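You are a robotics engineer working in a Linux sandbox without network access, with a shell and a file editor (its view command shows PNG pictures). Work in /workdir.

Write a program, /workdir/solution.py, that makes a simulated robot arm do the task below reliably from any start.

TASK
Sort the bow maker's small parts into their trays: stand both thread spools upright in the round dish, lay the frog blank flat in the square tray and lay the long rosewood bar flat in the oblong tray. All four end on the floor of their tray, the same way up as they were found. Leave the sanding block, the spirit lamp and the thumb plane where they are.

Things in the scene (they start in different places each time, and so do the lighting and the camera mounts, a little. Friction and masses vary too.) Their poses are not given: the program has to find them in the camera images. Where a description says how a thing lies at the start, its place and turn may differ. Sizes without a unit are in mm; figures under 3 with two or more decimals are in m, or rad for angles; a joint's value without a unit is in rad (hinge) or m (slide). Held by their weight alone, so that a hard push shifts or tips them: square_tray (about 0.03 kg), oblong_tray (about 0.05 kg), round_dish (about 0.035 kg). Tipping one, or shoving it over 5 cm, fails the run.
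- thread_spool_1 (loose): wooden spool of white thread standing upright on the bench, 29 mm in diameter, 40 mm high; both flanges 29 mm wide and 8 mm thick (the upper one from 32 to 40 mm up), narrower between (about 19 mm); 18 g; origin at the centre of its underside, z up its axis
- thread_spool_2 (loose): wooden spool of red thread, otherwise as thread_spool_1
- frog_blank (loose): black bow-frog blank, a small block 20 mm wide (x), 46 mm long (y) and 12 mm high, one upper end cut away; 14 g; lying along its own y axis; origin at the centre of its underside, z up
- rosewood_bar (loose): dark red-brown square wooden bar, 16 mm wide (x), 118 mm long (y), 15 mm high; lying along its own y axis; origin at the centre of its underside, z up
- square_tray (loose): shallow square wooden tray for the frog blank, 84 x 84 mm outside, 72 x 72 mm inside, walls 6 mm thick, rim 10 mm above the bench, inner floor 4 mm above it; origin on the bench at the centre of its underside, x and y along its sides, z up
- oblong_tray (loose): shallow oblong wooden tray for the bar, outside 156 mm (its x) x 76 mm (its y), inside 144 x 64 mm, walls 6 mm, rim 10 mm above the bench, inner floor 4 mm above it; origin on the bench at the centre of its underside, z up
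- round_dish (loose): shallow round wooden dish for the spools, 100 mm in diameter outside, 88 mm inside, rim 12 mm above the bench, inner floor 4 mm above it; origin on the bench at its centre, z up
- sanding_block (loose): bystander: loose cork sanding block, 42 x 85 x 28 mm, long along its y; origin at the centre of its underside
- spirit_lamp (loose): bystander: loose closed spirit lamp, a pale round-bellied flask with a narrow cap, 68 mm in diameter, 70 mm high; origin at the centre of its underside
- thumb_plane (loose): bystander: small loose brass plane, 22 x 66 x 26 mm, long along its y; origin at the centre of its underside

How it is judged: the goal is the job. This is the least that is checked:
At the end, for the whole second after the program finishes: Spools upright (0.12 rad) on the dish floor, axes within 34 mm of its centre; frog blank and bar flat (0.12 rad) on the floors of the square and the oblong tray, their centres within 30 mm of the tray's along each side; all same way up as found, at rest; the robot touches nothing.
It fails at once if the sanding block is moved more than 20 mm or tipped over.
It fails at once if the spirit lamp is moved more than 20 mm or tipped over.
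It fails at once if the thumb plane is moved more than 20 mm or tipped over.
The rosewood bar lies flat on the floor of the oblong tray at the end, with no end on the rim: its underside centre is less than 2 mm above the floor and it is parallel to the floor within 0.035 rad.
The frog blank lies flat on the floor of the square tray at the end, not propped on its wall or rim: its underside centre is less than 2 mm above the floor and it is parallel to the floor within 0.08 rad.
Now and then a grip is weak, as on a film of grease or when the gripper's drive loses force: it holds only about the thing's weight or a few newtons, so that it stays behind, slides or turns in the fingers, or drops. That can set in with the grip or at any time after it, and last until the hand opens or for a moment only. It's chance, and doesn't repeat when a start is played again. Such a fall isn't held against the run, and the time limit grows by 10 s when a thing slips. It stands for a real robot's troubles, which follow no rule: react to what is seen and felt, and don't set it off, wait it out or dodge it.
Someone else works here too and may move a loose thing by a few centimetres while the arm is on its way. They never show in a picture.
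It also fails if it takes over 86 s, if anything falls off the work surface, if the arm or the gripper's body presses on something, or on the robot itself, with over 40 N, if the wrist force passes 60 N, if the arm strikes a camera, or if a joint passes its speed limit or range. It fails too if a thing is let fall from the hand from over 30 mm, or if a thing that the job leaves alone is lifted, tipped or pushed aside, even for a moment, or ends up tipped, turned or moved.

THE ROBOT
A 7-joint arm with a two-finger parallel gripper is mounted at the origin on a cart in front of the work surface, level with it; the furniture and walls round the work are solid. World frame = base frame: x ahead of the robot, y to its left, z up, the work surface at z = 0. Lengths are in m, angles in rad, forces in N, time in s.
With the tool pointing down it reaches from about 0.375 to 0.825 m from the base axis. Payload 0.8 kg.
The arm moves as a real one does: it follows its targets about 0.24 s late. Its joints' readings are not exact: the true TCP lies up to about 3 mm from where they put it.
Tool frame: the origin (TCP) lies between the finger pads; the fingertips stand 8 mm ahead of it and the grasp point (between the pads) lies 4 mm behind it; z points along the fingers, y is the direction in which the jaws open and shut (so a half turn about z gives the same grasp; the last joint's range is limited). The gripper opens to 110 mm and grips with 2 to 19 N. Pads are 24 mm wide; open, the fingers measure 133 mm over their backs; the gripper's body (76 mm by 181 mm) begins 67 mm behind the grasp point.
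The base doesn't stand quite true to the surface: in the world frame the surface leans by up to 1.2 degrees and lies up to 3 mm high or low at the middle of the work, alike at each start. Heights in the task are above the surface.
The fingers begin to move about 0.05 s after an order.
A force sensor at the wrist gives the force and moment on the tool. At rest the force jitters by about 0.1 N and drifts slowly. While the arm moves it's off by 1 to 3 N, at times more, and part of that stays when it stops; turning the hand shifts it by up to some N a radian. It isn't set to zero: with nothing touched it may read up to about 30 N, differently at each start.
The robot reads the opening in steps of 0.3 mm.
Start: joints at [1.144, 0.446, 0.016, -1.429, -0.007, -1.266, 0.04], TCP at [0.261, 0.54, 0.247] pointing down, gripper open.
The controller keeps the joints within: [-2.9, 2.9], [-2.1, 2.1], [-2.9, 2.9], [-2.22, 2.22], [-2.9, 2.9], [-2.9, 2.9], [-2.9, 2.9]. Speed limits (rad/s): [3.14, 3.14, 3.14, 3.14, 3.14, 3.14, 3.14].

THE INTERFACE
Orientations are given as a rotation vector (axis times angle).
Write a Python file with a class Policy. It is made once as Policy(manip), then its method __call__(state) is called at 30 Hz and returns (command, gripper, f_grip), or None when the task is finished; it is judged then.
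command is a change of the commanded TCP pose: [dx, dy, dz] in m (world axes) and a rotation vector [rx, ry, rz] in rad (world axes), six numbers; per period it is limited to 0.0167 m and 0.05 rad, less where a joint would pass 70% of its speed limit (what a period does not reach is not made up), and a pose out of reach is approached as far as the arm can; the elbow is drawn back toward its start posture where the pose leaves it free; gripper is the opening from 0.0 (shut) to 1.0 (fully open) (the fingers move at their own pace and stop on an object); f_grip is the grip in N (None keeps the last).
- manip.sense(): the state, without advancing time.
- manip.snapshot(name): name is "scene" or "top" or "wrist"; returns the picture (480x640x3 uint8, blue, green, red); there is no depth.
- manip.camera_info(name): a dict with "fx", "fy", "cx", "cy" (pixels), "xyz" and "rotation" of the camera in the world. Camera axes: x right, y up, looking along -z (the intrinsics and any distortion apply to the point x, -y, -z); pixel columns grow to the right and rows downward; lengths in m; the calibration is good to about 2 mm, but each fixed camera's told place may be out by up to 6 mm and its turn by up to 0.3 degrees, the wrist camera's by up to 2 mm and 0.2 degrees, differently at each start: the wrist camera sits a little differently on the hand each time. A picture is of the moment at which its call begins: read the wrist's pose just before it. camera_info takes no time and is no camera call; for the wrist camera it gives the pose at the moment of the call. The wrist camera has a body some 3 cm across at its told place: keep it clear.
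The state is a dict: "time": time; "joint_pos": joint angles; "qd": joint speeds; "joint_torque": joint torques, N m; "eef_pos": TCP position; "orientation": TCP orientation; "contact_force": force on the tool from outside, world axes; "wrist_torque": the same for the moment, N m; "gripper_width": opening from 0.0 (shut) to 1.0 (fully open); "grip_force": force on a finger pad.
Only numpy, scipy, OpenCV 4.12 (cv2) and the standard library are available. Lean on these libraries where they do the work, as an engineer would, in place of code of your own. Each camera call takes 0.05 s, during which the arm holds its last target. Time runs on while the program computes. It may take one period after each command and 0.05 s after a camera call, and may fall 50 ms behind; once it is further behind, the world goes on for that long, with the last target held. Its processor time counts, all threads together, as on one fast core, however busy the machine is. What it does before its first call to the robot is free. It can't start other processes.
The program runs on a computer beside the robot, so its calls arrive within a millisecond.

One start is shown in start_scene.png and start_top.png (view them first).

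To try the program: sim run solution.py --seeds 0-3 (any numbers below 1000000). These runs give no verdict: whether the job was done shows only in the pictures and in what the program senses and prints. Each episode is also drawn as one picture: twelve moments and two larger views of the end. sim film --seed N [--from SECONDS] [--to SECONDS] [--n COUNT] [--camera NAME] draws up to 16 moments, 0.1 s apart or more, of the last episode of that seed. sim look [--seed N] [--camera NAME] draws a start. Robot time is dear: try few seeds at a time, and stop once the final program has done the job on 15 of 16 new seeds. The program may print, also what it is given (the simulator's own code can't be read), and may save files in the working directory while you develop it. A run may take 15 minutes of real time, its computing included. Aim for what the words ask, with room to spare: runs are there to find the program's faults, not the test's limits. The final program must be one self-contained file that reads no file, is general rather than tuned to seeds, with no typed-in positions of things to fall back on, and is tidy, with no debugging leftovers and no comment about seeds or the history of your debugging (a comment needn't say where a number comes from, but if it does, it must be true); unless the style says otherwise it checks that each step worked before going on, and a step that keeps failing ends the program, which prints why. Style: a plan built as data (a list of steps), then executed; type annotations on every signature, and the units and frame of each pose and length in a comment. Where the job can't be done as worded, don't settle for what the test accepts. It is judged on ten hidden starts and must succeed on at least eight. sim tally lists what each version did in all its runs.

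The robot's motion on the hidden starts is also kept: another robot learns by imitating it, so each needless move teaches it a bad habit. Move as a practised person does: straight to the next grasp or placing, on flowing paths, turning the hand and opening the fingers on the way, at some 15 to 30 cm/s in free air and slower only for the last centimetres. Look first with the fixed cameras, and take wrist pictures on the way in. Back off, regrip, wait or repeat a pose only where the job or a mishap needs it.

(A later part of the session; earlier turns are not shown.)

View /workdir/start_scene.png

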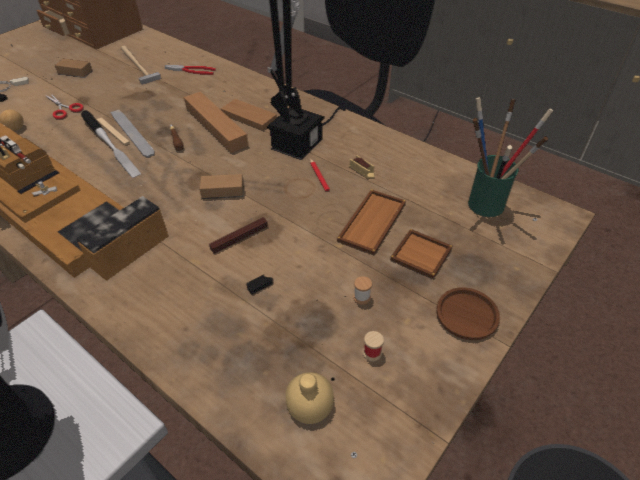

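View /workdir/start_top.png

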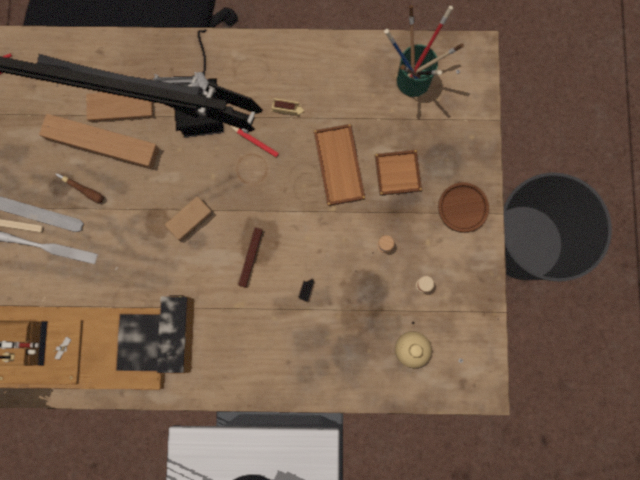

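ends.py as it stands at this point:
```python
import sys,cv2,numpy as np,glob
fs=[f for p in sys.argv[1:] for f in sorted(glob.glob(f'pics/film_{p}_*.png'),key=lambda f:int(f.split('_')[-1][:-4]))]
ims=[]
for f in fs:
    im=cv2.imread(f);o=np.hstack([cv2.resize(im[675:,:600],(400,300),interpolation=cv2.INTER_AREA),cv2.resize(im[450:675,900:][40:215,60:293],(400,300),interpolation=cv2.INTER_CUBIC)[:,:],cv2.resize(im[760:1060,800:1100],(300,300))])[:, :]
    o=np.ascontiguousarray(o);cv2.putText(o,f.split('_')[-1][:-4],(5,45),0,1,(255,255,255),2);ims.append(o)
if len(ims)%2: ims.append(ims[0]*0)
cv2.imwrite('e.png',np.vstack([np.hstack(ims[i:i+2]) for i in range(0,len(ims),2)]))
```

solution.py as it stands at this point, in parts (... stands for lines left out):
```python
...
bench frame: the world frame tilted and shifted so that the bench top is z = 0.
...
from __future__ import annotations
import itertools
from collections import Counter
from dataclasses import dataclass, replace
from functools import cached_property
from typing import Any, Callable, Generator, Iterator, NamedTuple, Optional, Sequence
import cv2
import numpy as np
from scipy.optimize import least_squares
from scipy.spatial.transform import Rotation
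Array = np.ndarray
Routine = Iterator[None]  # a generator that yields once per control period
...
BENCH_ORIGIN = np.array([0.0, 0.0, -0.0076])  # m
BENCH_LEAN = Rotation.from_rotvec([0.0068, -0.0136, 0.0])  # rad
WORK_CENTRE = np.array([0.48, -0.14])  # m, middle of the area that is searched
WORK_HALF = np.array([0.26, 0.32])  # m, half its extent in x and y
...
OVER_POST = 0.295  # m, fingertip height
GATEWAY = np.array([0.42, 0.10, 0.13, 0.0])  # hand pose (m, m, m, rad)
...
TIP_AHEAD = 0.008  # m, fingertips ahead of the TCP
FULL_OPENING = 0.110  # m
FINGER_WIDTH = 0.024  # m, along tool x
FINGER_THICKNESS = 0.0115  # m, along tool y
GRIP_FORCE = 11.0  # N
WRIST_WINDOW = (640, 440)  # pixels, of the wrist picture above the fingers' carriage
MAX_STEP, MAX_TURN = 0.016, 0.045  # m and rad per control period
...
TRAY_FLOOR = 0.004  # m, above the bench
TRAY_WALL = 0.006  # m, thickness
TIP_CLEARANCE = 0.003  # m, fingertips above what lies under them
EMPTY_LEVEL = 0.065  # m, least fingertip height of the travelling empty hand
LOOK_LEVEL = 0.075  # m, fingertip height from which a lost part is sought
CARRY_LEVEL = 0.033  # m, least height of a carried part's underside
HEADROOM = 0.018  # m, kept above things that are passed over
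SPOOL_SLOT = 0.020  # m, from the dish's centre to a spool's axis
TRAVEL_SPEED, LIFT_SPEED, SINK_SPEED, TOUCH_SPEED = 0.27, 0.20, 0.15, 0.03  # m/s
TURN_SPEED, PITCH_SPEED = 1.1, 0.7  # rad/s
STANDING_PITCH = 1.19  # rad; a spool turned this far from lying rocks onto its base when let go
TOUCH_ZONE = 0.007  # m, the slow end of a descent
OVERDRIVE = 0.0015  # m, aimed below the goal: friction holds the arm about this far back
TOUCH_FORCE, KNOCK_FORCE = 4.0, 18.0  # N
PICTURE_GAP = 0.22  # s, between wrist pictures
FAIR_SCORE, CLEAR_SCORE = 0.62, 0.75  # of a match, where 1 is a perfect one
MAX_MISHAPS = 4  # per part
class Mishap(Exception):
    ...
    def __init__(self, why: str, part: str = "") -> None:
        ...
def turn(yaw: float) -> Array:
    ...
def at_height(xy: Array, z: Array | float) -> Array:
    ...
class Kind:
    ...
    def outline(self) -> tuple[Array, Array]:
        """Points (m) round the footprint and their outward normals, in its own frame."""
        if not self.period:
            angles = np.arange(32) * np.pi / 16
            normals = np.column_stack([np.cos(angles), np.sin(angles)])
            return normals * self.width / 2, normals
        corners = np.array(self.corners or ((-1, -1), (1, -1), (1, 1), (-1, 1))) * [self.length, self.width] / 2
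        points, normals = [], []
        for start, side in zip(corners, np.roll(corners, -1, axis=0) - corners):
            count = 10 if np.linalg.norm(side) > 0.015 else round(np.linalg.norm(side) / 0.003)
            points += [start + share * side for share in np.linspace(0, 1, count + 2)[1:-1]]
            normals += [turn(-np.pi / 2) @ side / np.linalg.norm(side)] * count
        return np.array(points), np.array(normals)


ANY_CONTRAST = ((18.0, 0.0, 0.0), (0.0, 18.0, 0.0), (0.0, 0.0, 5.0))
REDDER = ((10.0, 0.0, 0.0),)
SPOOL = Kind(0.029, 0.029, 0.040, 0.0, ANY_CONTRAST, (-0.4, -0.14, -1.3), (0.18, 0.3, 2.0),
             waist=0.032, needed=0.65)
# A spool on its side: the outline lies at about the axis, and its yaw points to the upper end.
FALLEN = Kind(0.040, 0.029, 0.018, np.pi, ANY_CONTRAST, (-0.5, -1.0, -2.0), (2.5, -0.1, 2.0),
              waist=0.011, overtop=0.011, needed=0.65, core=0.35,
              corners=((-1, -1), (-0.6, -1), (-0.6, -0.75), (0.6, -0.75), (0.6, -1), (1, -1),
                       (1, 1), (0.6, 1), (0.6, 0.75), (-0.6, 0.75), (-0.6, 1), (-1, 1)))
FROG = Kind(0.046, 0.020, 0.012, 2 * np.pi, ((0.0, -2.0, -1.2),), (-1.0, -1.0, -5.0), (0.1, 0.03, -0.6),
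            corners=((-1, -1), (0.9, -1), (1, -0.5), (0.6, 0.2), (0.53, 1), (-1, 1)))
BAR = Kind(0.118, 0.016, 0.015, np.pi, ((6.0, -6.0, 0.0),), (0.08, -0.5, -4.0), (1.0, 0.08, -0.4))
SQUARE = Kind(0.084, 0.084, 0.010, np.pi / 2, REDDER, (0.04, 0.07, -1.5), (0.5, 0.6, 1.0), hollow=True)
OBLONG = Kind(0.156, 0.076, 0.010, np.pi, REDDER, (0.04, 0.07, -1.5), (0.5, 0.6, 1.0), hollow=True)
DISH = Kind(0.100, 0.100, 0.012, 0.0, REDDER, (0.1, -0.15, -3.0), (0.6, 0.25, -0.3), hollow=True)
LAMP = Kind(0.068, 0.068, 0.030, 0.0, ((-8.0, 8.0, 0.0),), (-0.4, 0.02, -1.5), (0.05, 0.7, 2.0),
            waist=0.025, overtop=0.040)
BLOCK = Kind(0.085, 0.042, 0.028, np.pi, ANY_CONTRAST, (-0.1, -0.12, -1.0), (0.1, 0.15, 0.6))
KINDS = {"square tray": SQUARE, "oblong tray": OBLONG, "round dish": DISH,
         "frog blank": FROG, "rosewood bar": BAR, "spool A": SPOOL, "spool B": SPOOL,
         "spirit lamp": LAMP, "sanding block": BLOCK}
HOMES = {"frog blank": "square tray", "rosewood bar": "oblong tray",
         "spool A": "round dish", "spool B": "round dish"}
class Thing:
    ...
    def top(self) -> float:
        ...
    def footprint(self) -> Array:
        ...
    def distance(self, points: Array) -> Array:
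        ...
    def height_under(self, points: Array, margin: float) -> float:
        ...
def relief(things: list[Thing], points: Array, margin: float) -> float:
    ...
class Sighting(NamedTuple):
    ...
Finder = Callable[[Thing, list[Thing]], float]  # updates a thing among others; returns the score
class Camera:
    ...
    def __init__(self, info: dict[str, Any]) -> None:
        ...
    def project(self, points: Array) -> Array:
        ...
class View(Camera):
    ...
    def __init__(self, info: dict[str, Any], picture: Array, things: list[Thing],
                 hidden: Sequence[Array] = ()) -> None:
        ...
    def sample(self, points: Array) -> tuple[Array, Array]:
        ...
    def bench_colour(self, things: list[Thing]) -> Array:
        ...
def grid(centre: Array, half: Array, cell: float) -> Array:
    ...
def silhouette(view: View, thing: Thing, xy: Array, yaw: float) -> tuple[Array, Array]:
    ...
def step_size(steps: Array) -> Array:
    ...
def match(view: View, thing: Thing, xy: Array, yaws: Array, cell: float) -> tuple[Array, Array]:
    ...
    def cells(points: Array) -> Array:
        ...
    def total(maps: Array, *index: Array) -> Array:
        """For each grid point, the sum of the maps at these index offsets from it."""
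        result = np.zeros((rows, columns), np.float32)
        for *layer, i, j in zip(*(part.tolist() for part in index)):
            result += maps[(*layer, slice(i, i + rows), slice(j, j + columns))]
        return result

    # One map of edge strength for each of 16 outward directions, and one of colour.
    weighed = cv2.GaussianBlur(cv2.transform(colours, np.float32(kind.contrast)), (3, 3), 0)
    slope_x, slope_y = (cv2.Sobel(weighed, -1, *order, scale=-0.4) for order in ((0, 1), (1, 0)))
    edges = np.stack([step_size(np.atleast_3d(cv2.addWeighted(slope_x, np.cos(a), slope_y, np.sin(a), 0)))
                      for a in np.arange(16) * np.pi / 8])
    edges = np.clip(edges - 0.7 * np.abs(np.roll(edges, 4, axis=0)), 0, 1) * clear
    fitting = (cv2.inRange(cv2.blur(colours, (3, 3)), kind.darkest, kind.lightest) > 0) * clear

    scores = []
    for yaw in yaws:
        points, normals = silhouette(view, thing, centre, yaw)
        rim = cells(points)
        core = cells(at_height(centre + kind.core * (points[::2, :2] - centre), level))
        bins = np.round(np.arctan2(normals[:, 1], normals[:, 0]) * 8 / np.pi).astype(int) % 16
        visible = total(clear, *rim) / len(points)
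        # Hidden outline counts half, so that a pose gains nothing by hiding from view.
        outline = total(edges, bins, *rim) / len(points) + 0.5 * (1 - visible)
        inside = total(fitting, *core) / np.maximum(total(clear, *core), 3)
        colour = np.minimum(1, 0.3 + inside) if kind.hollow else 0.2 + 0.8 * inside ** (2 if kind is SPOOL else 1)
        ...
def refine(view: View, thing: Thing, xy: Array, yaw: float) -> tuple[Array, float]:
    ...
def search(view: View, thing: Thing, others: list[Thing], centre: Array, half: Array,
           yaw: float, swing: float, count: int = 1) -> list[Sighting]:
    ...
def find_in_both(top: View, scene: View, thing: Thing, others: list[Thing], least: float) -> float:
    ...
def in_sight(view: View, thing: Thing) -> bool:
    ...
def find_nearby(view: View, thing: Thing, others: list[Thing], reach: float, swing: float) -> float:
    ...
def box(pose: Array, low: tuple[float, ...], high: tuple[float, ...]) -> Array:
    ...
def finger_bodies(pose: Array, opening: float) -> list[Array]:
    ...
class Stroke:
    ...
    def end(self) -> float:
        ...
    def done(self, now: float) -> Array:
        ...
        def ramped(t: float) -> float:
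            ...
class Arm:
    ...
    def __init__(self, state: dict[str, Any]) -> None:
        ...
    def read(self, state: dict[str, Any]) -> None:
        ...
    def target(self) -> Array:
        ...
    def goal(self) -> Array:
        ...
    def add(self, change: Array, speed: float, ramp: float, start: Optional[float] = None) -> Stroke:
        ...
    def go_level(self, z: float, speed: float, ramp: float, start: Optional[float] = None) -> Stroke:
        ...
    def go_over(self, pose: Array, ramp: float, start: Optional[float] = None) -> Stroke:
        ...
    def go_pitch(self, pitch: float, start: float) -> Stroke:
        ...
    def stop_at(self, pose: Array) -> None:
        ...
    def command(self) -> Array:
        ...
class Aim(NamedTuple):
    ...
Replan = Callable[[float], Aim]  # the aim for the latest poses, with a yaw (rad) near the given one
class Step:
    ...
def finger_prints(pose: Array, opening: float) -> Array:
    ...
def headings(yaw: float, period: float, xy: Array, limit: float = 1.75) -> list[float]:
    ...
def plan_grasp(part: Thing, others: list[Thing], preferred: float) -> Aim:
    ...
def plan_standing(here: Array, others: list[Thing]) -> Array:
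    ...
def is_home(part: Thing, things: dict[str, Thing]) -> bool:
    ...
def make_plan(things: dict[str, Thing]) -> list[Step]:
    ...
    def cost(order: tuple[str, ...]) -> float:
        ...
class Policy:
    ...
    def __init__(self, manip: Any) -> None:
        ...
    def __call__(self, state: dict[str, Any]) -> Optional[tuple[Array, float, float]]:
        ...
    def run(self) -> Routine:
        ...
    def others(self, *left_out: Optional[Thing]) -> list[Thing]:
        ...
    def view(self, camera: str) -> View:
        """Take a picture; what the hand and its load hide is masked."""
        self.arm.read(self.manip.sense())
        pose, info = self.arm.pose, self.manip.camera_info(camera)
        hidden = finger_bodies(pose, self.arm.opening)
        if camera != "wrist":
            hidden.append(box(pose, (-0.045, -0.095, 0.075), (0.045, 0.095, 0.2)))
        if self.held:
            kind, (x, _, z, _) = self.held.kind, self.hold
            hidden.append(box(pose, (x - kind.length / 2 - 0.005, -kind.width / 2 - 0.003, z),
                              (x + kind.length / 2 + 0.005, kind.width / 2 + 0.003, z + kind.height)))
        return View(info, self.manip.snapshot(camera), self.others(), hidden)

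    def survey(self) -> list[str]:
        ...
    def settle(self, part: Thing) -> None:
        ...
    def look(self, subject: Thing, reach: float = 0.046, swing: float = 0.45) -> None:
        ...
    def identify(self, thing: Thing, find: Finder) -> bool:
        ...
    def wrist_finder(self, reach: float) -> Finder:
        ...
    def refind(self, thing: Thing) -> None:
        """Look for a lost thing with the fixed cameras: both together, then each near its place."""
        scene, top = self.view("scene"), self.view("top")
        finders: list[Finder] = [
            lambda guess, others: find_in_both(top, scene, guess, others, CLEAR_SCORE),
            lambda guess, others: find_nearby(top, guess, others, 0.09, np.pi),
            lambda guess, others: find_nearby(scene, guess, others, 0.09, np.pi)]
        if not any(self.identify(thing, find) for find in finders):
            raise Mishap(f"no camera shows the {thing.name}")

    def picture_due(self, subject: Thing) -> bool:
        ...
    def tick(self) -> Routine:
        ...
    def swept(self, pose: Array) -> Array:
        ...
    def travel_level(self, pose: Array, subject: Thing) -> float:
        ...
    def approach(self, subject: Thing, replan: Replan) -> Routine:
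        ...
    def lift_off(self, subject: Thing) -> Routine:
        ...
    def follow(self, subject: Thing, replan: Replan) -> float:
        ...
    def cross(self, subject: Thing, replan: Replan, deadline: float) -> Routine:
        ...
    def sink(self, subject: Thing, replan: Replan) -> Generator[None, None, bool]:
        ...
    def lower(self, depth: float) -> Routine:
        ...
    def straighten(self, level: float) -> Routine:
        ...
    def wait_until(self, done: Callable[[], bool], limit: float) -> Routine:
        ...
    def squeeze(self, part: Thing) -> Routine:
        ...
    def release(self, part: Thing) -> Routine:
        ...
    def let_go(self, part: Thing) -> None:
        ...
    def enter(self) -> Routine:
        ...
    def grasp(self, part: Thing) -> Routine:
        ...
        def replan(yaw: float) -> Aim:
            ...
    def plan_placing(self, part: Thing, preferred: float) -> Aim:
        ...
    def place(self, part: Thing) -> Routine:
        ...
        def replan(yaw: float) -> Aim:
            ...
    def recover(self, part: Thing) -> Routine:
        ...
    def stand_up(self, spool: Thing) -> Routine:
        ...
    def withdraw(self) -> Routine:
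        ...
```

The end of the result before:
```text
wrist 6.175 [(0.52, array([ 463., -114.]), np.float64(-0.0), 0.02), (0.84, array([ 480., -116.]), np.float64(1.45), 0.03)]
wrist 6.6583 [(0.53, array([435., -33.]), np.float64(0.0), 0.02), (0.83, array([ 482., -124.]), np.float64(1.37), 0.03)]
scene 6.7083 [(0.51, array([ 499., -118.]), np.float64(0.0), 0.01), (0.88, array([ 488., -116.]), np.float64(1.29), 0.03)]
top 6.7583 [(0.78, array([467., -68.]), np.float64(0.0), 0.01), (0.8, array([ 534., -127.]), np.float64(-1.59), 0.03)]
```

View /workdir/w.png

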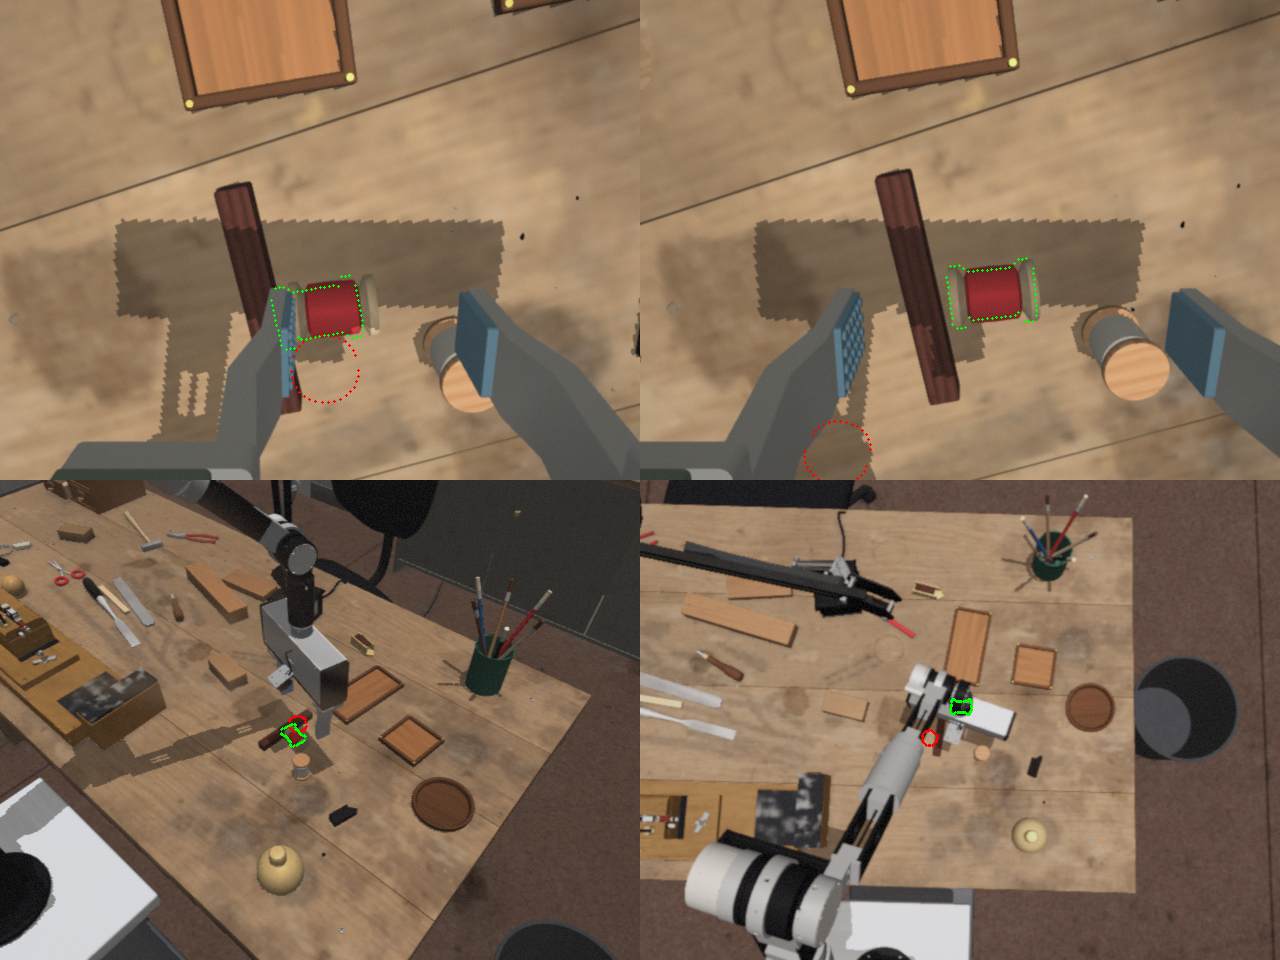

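```bash
cd /workdir; python3 - <<'E'
s=open('solution.py').read()
def rep(a,b):
    global s
    assert s.count(a)>=1,(s.count(a),a)
    s=s.replace(a,b)
rep("core=0.35","core=0.5")
rep("0.6, -0.75","0.6, -0.8");rep("0.6, 0.75","0.6, 0.8")
rep("inside ** (2 if kind is SPOOL else 1)","inside ** (2 if kind in (SPOOL, FALLEN) else 1)")
rep("            lambda guess, others: find_nearby(top, guess, others, 0.09, np.pi),\n","")
rep("both together, then each near its place","both together, then the oblique one alone")
rep("hidden.append(box(pose, (-0.045, -0.095, 0.075), (0.045, 0.095, 0.2)))","hidden += [box(pose, (-0.045, -0.095, 0.075), (0.045, 0.095, 0.16)),\n                       box(pose, (-0.06, -0.06, 0.16), (0.06, 0.06, 0.35))]")
open('solution.py','w').write(s)
E
rm d/run_*; python3 mk.py; sim run inj.py --seeds 11-12 | tee out.txt; python3 ends.py $(grep -o "film_[0-9]*" out.txt | head -1 | cut -c6-)
```

View /workdir/e.png

```text
seed 11: ran (32.92 s, 1.23 s of it while the program computed)
  peaks (forces smoothed over 0.04 s; joint_speed as a share of its limit): {'wrist_N': 56.75, 'joint_speed': 0.28}
  printed:
    id -11.975
    survey 0.46 [0.99, 0.98, 0.96, 0.85, 0.86, 0.96, 0.95, 0.95, 0.94]
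    inject rosewood bar 5.46 [ 462. -153.   37.  137.]
    5.9 s, place rosewood bar: it slipped out of the fingers
    identify rosewood bar [0.0] [(0.0, array([ 0.554, -0.194]))]
    identify rosewood bar [0.8168213367462158] [(0.82, array([ 0.496, -0.169]))]
    inject spool B 16.34 [ 609. -111.   45. -158.]
    inject frog blank 21.02 [ 528. -323.   40. -195.]
    21.4 s, place frog blank: it slipped out of the fingers
    identify frog blank [0.9702619910240173] [(0.97, array([ 0.537, -0.349]))]
    inject spool A 25.61 [ 485. -196.   55. -161.]
    26.0 s, place spool A: it slipped out of the fingers
    identify spool A [0.0, 0.0] [(0.15, array([ 0.548, -0.129])), (0.13, array([ 0.548, -0.129]))]
    identify spool A [0.0, 0.0] [(0.18, array([ 0.548, -0.129])), (0.15, array([ 0.548, -0.129]))]
    identify spool A [0.0, np.float64(0.7773938581391958)] [(np.float64(0.68), array([ 0.548, -0.129])), (np.float64(0.78), array([0.334, 0.169]))]
    27.4 s, stand_up spool A: the wrist cannot turn far enough to stand it up
    identify spool A [0.0, 0.8010105490684509] [(0.02, array([0.334, 0.169])), (0.8, array([0.319, 0.156]))]
    29.7 s, stand_up spool A: the hand knocked against something
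    identify spool A [0.0, 0.7930499315261841] [(0.09, array([0.321, 0.155])), (0.79, array([0.324, 0.156]))]
    30.6 s, stand_up spool A: the hand knocked against something
    identify spool A [0.0, 0.7820571660995483] [(0.12, array([0.325, 0.157])), (0.78, array([0.326, 0.156]))]
    30.9 s, stand_up spool A: the hand knocked against something
    Stopped: this step keeps failing.
seed 12: ran (17.82 s, 1.06 s of it while the program computed)
  peaks (forces smoothed over 0.04 s; joint_speed as a share of its limit): {'wrist_N': 10.58, 'joint_speed': 0.31}
  printed:
    id 6.195
    survey 0.55 [0.97, 0.9, 0.97, 0.92, 0.78, 0.99, 0.96, 0.98, 0.94]
    inject spool B 5.05 [ 473.  -48.   47. -311.]
    5.5 s, place spool B: it slipped out of the fingers
    identify spool B [0.0, 0.8558945059776306] [(0.18, array([ 0.497, -0.133])), (0.86, array([ 0.465, -0.13 ]))]
    8.9 s, stand_up spool B: the fingers closed to 18 mm
    identify spool B [0.0, 0.8706353306770325] [(0.33, array([ 0.47 , -0.123])), (0.87, array([ 0.472, -0.128]))]
    11.2 s, stand_up spool B: the fingers closed to 19 mm
    identify spool B [0.0, 0.8248694539070129] [(0.35, array([ 0.47 , -0.126])), (0.82, array([ 0.472, -0.129]))]
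    14.1 s, stand_up spool B: the fingers closed to 18 mm
    identify spool B [0.0, 0.8710263967514038] [(0.37, array([ 0.472, -0.127])), (0.87, array([ 0.473, -0.137]))]
    15.9 s, stand_up spool B: there is no room for the fingers beside it
    Stopped: this step keeps failing.
seed 11 drawn, picture: /workdir/pics/film_35_11.png
seed 12 drawn, picture: /workdir/pics/film_35_12.png
2 run
```

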